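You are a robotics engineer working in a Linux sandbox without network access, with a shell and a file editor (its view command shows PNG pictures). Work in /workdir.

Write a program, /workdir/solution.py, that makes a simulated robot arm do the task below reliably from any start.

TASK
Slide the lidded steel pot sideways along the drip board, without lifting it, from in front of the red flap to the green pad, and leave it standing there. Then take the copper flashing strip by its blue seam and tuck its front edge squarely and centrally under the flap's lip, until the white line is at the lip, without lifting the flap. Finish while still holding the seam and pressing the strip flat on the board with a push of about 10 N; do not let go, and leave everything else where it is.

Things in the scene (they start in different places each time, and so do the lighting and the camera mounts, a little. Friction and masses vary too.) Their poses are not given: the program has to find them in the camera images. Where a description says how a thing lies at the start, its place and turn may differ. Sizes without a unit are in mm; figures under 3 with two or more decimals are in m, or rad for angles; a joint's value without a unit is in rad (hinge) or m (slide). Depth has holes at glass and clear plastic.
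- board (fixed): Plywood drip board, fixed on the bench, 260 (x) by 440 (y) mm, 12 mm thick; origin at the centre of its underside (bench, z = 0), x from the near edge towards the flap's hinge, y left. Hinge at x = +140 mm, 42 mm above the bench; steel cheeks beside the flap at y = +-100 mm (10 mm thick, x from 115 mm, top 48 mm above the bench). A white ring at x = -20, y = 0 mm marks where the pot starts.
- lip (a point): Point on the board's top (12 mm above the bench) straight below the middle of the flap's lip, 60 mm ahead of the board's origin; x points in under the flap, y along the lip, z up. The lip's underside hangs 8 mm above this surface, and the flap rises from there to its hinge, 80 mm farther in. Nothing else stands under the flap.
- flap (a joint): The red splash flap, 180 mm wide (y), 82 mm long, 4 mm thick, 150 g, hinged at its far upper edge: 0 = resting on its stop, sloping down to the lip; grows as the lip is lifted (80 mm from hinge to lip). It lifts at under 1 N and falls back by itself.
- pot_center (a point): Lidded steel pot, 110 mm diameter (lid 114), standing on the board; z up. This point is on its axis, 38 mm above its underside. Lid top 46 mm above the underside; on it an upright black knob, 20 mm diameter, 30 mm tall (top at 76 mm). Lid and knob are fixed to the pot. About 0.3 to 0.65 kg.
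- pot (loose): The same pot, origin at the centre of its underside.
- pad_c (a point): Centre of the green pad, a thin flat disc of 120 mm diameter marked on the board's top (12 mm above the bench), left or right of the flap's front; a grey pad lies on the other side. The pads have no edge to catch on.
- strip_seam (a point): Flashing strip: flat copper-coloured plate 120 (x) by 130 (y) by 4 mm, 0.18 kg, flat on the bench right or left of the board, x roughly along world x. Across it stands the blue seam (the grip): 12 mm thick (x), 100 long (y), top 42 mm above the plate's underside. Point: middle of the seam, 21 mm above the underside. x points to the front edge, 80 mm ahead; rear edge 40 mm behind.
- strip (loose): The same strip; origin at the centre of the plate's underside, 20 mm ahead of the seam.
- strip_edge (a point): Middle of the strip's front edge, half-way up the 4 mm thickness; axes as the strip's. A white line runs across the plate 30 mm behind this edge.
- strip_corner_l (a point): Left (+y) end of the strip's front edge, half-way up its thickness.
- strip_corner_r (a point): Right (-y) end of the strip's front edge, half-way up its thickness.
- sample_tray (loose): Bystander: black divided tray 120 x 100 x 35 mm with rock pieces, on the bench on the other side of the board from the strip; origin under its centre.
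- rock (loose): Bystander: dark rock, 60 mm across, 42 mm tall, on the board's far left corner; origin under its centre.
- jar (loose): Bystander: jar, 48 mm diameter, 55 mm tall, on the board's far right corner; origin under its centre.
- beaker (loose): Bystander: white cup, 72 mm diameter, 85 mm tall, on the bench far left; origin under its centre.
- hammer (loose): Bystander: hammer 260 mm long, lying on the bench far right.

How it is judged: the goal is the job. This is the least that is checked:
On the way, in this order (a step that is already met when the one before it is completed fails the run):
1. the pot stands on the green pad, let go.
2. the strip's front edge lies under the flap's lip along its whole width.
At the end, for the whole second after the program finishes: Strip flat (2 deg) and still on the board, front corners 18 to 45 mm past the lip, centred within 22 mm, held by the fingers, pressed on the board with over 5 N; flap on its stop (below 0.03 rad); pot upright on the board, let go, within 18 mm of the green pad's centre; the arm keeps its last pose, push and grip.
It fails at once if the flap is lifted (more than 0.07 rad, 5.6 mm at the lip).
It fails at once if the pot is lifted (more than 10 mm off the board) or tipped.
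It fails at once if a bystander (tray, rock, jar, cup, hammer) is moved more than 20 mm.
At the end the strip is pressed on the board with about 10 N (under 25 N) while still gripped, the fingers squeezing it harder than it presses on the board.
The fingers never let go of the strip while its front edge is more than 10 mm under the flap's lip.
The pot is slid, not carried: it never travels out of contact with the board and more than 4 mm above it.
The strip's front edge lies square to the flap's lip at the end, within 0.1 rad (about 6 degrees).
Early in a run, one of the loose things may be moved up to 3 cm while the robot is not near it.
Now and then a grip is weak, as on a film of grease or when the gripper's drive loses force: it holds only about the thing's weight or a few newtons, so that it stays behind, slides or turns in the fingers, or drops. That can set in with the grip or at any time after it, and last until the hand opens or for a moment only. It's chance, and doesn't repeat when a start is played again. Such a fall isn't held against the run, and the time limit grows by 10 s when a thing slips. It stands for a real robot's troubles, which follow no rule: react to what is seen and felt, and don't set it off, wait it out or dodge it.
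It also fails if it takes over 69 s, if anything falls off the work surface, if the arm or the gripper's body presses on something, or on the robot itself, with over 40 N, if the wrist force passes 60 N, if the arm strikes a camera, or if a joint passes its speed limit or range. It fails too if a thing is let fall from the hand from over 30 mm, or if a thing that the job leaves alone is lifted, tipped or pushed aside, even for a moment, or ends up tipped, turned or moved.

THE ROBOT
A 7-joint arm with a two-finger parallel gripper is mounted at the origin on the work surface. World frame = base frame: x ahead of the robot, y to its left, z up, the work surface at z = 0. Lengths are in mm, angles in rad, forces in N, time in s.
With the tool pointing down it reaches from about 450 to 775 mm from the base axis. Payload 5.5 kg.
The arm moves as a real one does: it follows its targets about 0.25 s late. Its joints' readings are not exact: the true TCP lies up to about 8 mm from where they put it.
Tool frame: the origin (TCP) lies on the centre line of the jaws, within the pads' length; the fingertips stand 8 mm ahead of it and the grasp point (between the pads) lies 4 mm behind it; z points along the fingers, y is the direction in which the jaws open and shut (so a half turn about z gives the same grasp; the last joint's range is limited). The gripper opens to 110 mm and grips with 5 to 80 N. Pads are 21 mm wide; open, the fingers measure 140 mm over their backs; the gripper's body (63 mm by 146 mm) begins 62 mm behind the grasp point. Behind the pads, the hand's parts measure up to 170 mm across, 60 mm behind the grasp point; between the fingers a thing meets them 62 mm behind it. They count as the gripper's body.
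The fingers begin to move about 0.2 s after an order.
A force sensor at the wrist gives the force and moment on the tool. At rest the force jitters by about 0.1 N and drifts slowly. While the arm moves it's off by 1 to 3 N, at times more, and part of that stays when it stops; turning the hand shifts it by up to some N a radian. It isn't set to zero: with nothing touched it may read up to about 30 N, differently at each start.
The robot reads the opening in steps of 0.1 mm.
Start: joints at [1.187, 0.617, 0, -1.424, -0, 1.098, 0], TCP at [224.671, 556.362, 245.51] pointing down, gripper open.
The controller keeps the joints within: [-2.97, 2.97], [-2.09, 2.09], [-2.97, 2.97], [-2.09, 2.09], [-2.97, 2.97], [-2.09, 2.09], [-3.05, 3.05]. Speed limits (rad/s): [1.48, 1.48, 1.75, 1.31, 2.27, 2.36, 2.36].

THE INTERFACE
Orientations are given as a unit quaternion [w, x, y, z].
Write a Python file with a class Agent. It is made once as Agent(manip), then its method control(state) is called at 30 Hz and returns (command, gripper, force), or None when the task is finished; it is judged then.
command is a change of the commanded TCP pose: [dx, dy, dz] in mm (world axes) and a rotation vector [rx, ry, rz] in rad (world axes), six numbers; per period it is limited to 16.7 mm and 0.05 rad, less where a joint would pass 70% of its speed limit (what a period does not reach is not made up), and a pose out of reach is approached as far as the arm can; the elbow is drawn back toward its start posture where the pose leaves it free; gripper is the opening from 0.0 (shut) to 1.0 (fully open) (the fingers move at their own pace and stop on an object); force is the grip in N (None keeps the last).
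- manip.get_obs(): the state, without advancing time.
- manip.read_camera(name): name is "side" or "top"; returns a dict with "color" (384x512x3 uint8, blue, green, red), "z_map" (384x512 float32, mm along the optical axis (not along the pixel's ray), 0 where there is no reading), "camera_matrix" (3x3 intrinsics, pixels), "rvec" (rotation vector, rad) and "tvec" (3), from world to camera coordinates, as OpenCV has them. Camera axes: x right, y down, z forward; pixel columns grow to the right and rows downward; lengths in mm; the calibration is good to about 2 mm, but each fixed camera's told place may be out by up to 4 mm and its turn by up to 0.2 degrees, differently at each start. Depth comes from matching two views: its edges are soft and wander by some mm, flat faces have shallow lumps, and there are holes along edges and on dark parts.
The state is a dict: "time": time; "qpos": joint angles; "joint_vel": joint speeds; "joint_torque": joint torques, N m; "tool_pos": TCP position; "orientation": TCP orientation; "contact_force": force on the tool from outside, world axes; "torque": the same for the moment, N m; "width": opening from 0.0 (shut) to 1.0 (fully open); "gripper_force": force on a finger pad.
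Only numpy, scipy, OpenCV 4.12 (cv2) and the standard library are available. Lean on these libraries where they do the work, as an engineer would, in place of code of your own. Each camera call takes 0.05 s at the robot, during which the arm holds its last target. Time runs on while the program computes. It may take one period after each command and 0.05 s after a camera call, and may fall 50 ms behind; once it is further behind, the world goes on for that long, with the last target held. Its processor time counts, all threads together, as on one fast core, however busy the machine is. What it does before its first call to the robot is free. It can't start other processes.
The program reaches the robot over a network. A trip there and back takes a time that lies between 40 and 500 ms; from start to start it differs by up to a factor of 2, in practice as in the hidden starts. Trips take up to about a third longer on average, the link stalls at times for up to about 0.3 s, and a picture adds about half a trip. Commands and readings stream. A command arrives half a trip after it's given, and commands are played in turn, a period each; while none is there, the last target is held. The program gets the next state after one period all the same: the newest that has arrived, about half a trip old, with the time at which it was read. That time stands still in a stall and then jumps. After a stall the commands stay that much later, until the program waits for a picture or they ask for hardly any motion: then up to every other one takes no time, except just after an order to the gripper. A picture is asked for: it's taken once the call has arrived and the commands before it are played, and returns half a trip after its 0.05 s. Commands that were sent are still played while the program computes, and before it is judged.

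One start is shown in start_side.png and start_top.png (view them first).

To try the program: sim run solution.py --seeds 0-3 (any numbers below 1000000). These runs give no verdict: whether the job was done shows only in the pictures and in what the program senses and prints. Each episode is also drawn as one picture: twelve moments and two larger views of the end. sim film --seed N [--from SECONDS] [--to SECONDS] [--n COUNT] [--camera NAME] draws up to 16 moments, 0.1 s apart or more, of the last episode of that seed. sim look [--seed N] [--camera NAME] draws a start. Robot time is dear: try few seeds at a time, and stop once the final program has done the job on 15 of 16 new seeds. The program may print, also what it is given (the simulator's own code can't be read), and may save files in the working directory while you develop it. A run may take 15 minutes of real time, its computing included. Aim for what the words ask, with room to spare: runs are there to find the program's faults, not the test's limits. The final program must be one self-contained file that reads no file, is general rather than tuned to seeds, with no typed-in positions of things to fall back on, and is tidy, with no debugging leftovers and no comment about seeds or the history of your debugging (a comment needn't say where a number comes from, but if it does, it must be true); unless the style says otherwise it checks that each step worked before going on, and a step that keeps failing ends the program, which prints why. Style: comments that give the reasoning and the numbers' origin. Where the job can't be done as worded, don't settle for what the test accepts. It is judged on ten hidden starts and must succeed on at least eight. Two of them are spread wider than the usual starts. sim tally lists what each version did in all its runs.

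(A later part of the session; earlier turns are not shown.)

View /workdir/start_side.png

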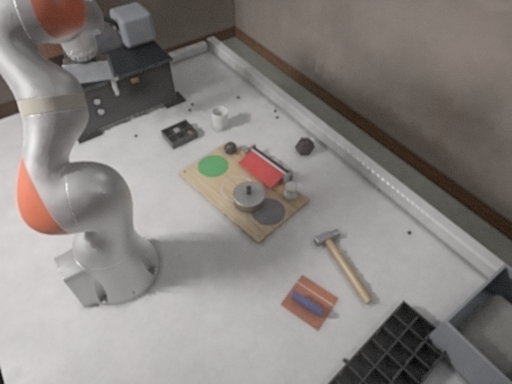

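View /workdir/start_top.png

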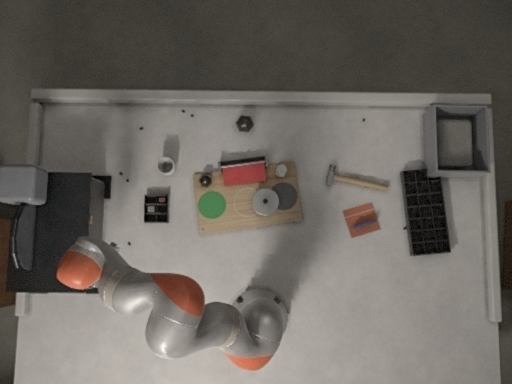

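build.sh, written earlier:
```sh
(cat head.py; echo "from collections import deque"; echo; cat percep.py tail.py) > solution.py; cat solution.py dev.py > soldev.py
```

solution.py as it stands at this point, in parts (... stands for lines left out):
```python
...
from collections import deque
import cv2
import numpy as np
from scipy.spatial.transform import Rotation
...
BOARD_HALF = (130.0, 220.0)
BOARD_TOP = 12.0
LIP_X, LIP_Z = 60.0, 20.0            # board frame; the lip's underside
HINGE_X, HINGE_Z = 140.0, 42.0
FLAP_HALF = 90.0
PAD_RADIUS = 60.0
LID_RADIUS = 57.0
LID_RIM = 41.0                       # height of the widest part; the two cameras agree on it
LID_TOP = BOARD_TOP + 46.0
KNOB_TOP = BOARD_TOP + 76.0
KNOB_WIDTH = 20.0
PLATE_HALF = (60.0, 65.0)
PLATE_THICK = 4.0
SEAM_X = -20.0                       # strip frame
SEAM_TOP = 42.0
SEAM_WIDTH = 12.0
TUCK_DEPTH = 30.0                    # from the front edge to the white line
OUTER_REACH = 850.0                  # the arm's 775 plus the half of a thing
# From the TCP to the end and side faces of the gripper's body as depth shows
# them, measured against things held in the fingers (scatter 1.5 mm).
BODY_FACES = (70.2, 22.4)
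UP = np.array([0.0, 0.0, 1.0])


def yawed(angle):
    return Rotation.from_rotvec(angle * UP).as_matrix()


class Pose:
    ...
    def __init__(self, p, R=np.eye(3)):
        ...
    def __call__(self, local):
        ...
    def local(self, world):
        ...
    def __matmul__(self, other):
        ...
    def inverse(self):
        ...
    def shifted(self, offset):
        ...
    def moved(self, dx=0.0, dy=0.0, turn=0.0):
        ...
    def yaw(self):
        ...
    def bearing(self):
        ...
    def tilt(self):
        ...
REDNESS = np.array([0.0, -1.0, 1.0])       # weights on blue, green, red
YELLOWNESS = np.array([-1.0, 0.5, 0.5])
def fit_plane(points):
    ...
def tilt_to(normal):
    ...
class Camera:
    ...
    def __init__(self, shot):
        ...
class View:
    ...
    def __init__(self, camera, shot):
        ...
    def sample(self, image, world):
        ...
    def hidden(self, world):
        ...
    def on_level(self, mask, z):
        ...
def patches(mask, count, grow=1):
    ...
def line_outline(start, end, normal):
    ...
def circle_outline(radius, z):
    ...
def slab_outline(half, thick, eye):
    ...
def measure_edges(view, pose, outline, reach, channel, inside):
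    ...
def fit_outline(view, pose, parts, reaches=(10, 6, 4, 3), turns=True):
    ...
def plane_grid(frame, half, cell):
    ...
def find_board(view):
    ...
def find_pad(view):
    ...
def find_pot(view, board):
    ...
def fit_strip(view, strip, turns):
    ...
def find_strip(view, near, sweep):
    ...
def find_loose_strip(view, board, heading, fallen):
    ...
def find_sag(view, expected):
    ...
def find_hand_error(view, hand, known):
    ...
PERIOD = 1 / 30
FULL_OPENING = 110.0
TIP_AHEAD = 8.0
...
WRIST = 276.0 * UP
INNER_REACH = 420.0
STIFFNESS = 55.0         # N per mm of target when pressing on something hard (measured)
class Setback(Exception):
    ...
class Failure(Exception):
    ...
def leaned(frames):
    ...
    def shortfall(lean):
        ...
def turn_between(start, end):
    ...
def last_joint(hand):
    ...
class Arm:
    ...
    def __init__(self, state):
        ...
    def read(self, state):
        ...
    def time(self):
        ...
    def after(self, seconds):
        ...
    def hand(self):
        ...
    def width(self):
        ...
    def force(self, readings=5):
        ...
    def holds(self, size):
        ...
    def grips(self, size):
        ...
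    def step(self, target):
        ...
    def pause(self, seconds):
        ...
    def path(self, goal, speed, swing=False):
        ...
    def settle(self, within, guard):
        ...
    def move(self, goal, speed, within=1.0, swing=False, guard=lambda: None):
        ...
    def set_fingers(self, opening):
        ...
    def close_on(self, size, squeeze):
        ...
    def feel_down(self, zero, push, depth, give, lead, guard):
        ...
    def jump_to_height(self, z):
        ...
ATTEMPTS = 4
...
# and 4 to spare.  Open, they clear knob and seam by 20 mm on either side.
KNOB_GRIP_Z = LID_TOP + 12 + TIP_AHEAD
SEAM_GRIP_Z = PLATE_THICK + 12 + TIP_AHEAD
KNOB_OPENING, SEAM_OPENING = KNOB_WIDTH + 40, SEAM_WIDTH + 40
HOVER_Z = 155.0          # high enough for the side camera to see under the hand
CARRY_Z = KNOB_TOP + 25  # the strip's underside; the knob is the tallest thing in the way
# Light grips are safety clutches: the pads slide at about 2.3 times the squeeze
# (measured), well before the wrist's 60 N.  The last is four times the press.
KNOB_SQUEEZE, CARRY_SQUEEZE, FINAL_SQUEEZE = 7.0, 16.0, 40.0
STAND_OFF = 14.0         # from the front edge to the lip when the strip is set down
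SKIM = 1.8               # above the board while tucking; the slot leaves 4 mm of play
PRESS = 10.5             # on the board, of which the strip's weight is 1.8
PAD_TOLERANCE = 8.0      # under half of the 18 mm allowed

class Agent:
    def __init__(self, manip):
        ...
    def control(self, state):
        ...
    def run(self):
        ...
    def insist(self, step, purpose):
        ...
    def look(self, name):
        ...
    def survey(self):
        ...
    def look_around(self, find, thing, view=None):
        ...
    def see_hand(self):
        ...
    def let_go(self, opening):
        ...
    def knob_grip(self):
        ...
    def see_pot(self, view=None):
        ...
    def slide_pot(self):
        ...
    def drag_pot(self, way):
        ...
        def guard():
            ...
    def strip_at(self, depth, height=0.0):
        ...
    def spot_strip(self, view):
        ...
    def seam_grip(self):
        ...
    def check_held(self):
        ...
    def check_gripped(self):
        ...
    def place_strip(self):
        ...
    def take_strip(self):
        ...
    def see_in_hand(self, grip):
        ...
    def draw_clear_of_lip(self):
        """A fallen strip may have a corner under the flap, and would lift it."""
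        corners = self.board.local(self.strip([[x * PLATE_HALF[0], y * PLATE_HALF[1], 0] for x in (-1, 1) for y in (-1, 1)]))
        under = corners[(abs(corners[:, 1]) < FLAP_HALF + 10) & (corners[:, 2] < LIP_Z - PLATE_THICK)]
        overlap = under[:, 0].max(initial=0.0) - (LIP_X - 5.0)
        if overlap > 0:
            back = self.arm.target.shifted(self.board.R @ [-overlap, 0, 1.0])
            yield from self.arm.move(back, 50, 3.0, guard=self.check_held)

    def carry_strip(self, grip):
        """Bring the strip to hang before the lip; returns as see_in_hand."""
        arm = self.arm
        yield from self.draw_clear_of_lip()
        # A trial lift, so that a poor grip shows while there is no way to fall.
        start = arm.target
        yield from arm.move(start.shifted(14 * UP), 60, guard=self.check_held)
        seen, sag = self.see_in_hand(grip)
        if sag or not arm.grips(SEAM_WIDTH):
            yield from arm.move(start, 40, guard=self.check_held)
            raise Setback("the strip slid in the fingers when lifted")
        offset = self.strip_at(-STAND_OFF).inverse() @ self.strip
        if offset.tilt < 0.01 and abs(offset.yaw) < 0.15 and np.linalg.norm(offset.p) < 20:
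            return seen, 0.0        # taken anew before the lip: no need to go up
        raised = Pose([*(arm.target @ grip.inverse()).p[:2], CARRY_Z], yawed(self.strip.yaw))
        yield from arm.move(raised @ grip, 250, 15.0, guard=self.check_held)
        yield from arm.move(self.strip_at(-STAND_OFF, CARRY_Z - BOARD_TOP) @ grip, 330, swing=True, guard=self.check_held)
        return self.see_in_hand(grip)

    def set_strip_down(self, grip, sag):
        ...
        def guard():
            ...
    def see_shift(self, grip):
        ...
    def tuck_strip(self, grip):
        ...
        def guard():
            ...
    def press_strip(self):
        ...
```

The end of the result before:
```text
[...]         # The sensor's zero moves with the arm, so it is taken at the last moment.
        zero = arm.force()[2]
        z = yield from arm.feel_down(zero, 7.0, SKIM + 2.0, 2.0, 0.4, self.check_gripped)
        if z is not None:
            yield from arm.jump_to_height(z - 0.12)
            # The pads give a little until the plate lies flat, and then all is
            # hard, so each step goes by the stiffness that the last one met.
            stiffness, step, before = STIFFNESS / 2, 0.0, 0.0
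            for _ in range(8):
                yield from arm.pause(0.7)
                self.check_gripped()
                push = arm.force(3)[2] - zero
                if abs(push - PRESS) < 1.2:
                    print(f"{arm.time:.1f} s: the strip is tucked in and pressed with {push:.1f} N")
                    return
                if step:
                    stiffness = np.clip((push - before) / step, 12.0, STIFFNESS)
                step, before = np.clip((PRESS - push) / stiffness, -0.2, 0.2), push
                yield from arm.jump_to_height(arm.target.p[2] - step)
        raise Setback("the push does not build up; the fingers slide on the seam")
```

```bash
cd /workdir; python3 - <<'E'
def rep(a,b):
    global s
    assert a in s,a
    s=s.replace(a,b)
s=open('percep.py').read()
rep("LID_RIM = 41.0                       # height of the widest part; the two cameras agree on it\n","")
rep('''OUTER_REACH = 850.0                  # the arm's 775 plus the half of a thing
''','''OUTER_REACH = 850.0                  # the arm's 775 plus about half a thing

# Height of the lid's rim above the pot's underside: the one at which the two
# cameras best agree on where the pot is.
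LID_RIM = 41.0
''')
rep("(scatter 1.5 mm).\nBODY_FACES = (70.2, 22.4)\n","(scatter 1.5 mm).\nBODY_FACES = (70.2, 22.4)\n\n")
open('percep.py','w').write(s)
s=open('tail.py').read()
rep('''        corners = self.board.local(self.strip([[x * PLATE_HALF[0], y * PLATE_HALF[1], 0] for x in (-1, 1) for y in (-1, 1)]))
''','''        plate = [[x * PLATE_HALF[0], y * PLATE_HALF[1], 0] for x in (-1, 1) for y in (-1, 1)]
        corners = self.board.local(self.strip(plate))
''')
rep('''        yield from arm.move(self.strip_at(-STAND_OFF, CARRY_Z - BOARD_TOP) @ grip, 330,''','''        arrived = self.strip_at(-STAND_OFF, CARRY_Z - BOARD_TOP)
        yield from arm.move(arrived @ grip, 330,''')
rep("The last is four times the press.","The last is about four times the press.")
open('tail.py','w').write(s)
E
sh build.sh; sim run solution.py --seeds 1000-1007
```

```text
seed 1000: ran (54.43 s, 0.29 s of it while the program computed)
  peaks (forces smoothed over 0.04 s; joint_speed as a share of its limit): {'wrist_N': 17.88, 'joint_speed': 0.42}
  printed:
    12.7 s: the pot stands 2.1 mm from the pad's centre
    31.5 s: the strip gives way in the fingers when set down
    38.1 s: the strip slid in the fingers when lifted
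    53.0 s: the strip is tucked in and pressed with 11.0 N
seed 1001: ran (36.5 s, 0.25 s of it while the program computed)
  peaks (forces smoothed over 0.04 s; joint_speed as a share of its limit): {'wrist_N': 21.7, 'joint_speed': 0.43}
  printed:
    10.9 s: the pot stands 2.1 mm from the pad's centre
    35.1 s: the strip is tucked in and pressed with 10.7 N
seed 1002: ran (36.48 s, 0.05 s of it while the program computed)
  peaks (forces smoothed over 0.04 s; joint_speed as a share of its limit): {'wrist_N': 22.13, 'joint_speed': 0.43}
  printed:
    11.1 s: the pot stands 1.1 mm from the pad's centre
    35.0 s: the strip is tucked in and pressed with 11.6 N
seed 1003: ran (37.19 s, 0.1 s of it while the program computed)
  peaks (forces smoothed over 0.04 s; joint_speed as a share of its limit): {'wrist_N': 17.8, 'joint_speed': 0.43}
  printed:
    10.9 s: the pot stands 1.5 mm from the pad's centre
    35.8 s: the strip is tucked in and pressed with 10.7 N
seed 1004: ran (34.17 s, 0.16 s of it while the program computed)
  peaks (forces smoothed over 0.04 s; joint_speed as a share of its limit): {'wrist_N': 21.51, 'joint_speed': 0.36}
  printed:
    9.6 s: the pot stands 0.9 mm from the pad's centre
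    32.8 s: the strip is tucked in and pressed with 11.4 N
seed 1005: ran (50.88 s, 0.3 s of it while the program computed)
  peaks (forces smoothed over 0.04 s; joint_speed as a share of its limit): {'wrist_N': 23.3, 'joint_speed': 0.39}
  printed:
    12.2 s: the pot stands 2.0 mm from the pad's centre
    34.6 s: the strip gives way in the fingers when set down
    49.5 s: the strip is tucked in and pressed with 10.1 N
seed 1006: ran (38.58 s, 0.23 s of it while the program computed)
  peaks (forces smoothed over 0.04 s; joint_speed as a share of its limit): {'wrist_N': 20.79, 'joint_speed': 0.4}
  printed:
    12.5 s: the pot stands 1.3 mm from the pad's centre
    37.2 s: the strip is tucked in and pressed with 11.6 N
seed 1007: ran (40.99 s, 0.15 s of it while the program computed)
  peaks (forces smoothed over 0.04 s; joint_speed as a share of its limit): {'wrist_N': 19.36, 'joint_speed': 0.43}
  printed:
    8.4 s: no firm grip on the knob
    15.5 s: the pot stands 1.6 mm from the pad's centre
    39.6 s: the strip is tucked in and pressed with 10.0 N
seed 1000 drawn, picture: /workdir/pics/film_38_1000.png
seed 1001 drawn, picture: /workdir/pics/film_38_1001.png
seed 1002 drawn, picture: /workdir/pics/film_38_1002.png
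seed 1003 drawn, picture: /workdir/pics/film_38_1003.png
seed 1004 drawn, picture: /workdir/pics/film_38_1004.png
seed 1005 drawn, picture: /workdir/pics/film_38_1005.png
seed 1006 drawn, picture: /workdir/pics/film_38_1006.png
seed 1007 drawn, picture: /workdir/pics/film_38_1007.png
8 run
```

```bash
cd /workdir; sim run solution.py --seeds 1008-1015 | grep -v drawn; sim tally | tail -3; python3 - <<'E'
import cv2,glob,numpy as np
out=[]
for sd in range(1000,1016):
    im=cv2.imread(sorted(glob.glob(f'pics/film_*_{sd}.png'))[-1])[675:,600:]
    f=im.astype(int); m=((f[...,2]-f[...,1]>50)&(abs(f[...,1]-f[...,0])<12)).astype('u1'); m[:120]=0
    n,l,st,c=cv2.connectedComponentsWithStats(m); x,y=c[1+st[1:,4].argmax()].astype(int)
    cr=cv2.resize(im[y-55:y+75,x-95:x+55],None,fx=3.2,fy=3.2,interpolation=cv2.INTER_CUBIC); cv2.putText(cr,str(sd),(5,22),0,.8,(0,255,255),2); out.append(cr)
cv2.imwrite('o.png',np.vstack([np.hstack(out[k:k+4]) for k in range(0,16,4)]))
E
```

View /workdir/o.png

```text
seed 1008: ran (38.07 s, 0.31 s of it while the program computed)
  peaks (forces smoothed over 0.04 s; joint_speed as a share of its limit): {'wrist_N': 15.92, 'joint_speed': 0.41}
  printed:
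    12.5 s: the pot stands 3.8 mm from the pad's centre
    36.6 s: the strip is tucked in and pressed with 11.3 N
seed 1009: ran (35.73 s, 0.07 s of it while the program computed)
  peaks (forces smoothed over 0.04 s; joint_speed as a share of its limit): {'wrist_N': 19.39, 'joint_speed': 0.4}
  printed:
    11.6 s: the pot stands 2.4 mm from the pad's centre
    34.3 s: the strip is tucked in and pressed with 11.7 N
seed 1010: ran (35.23 s, 0.3 s of it while the program computed)
  peaks (forces smoothed over 0.04 s; joint_speed as a share of its limit): {'wrist_N': 21.21, 'joint_speed': 0.46}
  printed:
    10.2 s: the pot stands 1.3 mm from the pad's centre
    33.8 s: the strip is tucked in and pressed with 9.6 N
seed 1011: ran (36.63 s, 0.27 s of it while the program computed)
  peaks (forces smoothed over 0.04 s; joint_speed as a share of its limit): {'wrist_N': 17.98, 'joint_speed': 0.42}
  printed:
    11.0 s: the pot stands 0.9 mm from the pad's centre
    35.2 s: the strip is tucked in and pressed with 11.3 N
seed 1012: ran (34.22 s)
  peaks (forces smoothed over 0.04 s; joint_speed as a share of its limit): {'wrist_N': 17.22, 'joint_speed': 0.49}
  printed:
    8.8 s: the pot stands 1.0 mm from the pad's centre
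    32.8 s: the strip is tucked in and pressed with 10.4 N
seed 1013: ran (43.02 s, 0.07 s of it while the program computed)
  peaks (forces smoothed over 0.04 s; joint_speed as a share of its limit): {'wrist_N': 21.74, 'joint_speed': 0.43}
  printed:
    11.9 s: the pot stands 0.8 mm from the pad's centre
    26.5 s: the strip slid in the fingers on the way
    41.6 s: the strip is tucked in and pressed with 11.2 N
seed 1014: ran (42.73 s, 0.28 s of it while the program computed)
  peaks (forces smoothed over 0.04 s; joint_speed as a share of its limit): {'wrist_N': 21.34, 'joint_speed': 0.42}
  printed:
    11.7 s: the pot stands 1.6 mm from the pad's centre
    21.1 s: the strip slid in the fingers when lifted
    41.3 s: the strip is tucked in and pressed with 11.0 N
seed 1015: ran (33.6 s, 0.25 s of it while the program computed)
  peaks (forces smoothed over 0.04 s; joint_speed as a share of its limit): {'wrist_N': 20.64, 'joint_speed': 0.37}
  printed:
    8.9 s: the pot stands 1.7 mm from the pad's centre
    32.2 s: the strip is tucked in and pressed with 10.2 N
8 run
version 10, sollag.py: 1 runs, on seeds 5; peak wrist force 31 N, highest fall 0 mm, largest shift of a thing to be left alone 0 mm
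version 11, soldev.py: 1 runs, on seeds 7; peak wrist force 17 N, highest fall 0 mm, largest shift of a thing to be left alone 0 mm
version 12, solution.py as it stands: 16 runs, on seeds 1000-1015; peak wrist force 23 N, highest fall 0 mm, largest shift of a thing to be left alone 0 mm
```

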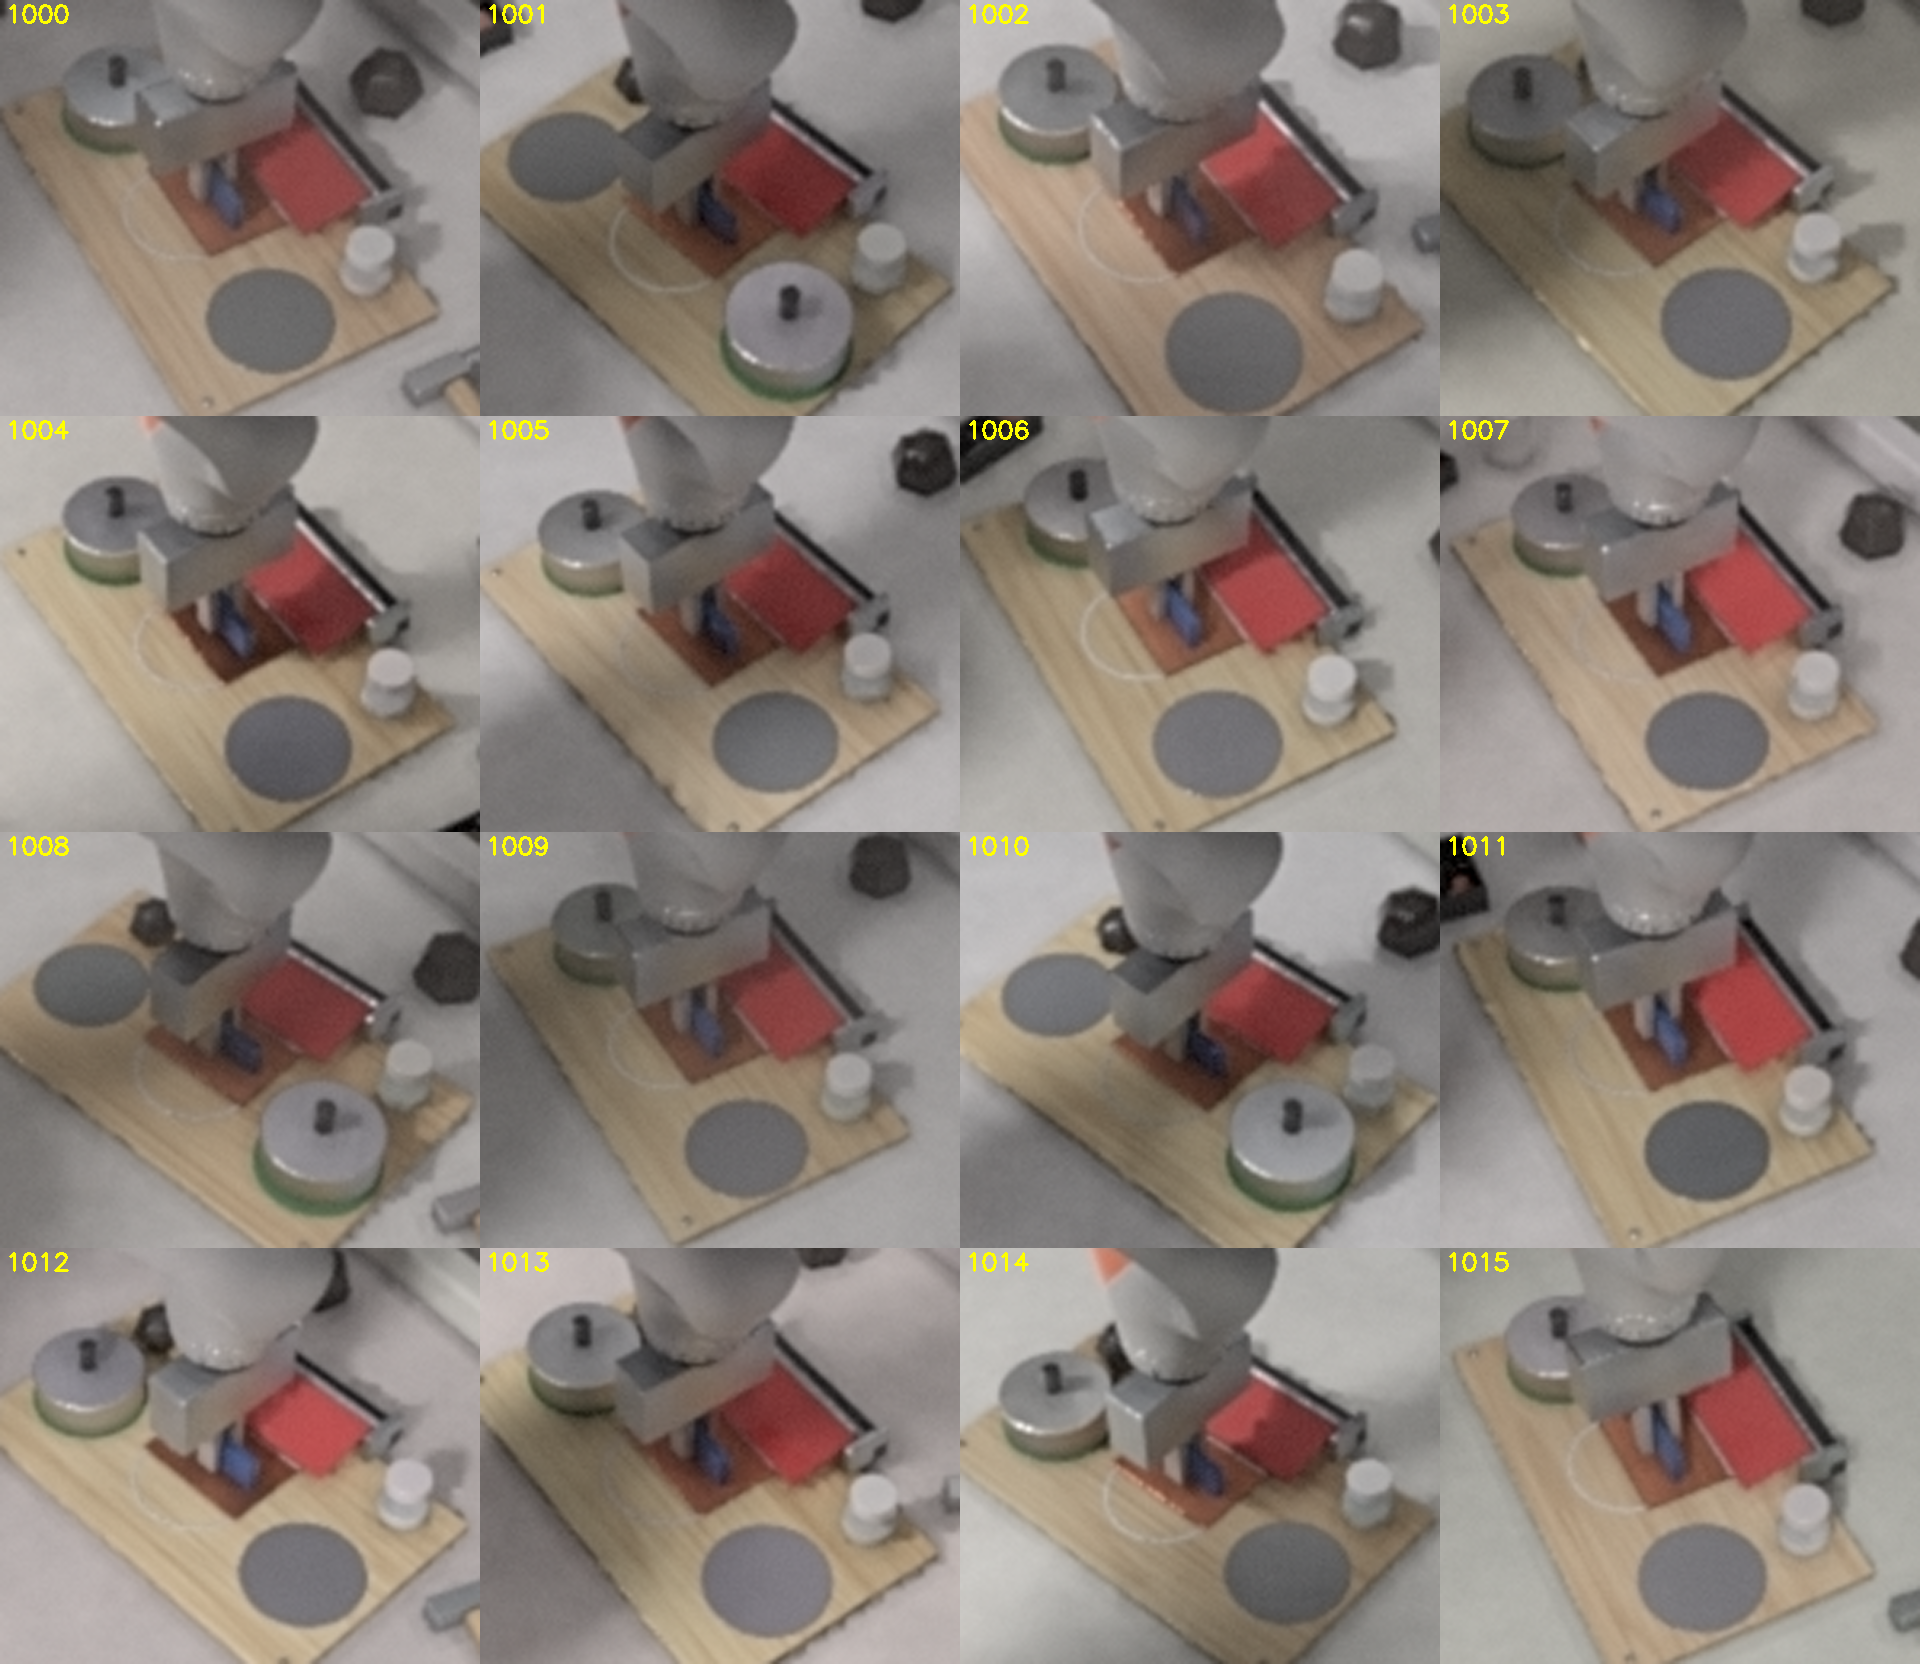

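```bash
cd /workdir; python3 - <<'E'
import cv2,glob,numpy as np
for sd in range(1000,1016):
    im=cv2.imread(sorted(glob.glob(f'pics/film_*_{sd}.png'))[-1])[675:,600:].astype('f')
    m=((im[...,2]-im[...,1]>50)&(abs(im[...,1]-im[...,0])<12)).astype('u1'); m[:120]=0
    n,l,st,c=cv2.connectedComponentsWithStats(m); x,y=c[1+st[1:,4].argmax()].astype(int)
    w=np.median(im[300:440,60:330].reshape(-1,3),0); B,G,R=cv2.split(cv2.GaussianBlur(im/w,(3,3),.6)[y-5:y+75,x-95:x+55]); t=B+G+R+.05; a=(R-G)/t; b=(G-B)/t
    k=(a>0.005)&(a<.08)&(b>.025)
    cu=cv2.erode(((a>.045)&(b<.7*a)&(b>-.25*a)&(a<.07)).astype('u1'),np.ones((3,3),'u1'))
    print(sd,'wood a %.3f b %.3f ratio %.2f'%(np.median(a[k]),np.median(b[k]),np.median(b[k]/a[k])),'weak copper px',cu.sum())
E
rm -f exp.py solinj.py sollag.py; grep -nE "seed|open\(|pickle" solution.py; python3 -c "import solution"
```

```text
1000 wood a 0.036 b 0.045 ratio 1.22 weak copper px 0
1001 wood a 0.033 b 0.058 ratio 1.67 weak copper px 1
1002 wood a 0.042 b 0.043 ratio 1.00 weak copper px 6
1003 wood a 0.024 b 0.042 ratio 1.70 weak copper px 1
1004 wood a 0.027 b 0.049 ratio 1.72 weak copper px 0
1005 wood a 0.030 b 0.048 ratio 1.53 weak copper px 0
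1006 wood a 0.030 b 0.048 ratio 1.58 weak copper px 0
1007 wood a 0.026 b 0.043 ratio 1.59 weak copper px 0
1008 wood a 0.036 b 0.054 ratio 1.46 weak copper px 1
1009 wood a 0.032 b 0.053 ratio 1.58 weak copper px 0
1010 wood a 0.030 b 0.060 ratio 1.92 weak copper px 0
1011 wood a 0.030 b 0.057 ratio 1.82 weak copper px 0
1012 wood a 0.021 b 0.054 ratio 2.46 weak copper px 0
1013 wood a 0.020 b 0.057 ratio 2.64 weak copper px 0
1014 wood a 0.032 b 0.048 ratio 1.48 weak copper px 0
1015 wood a 0.040 b 0.040 ratio 1.00 weak copper px 1
```

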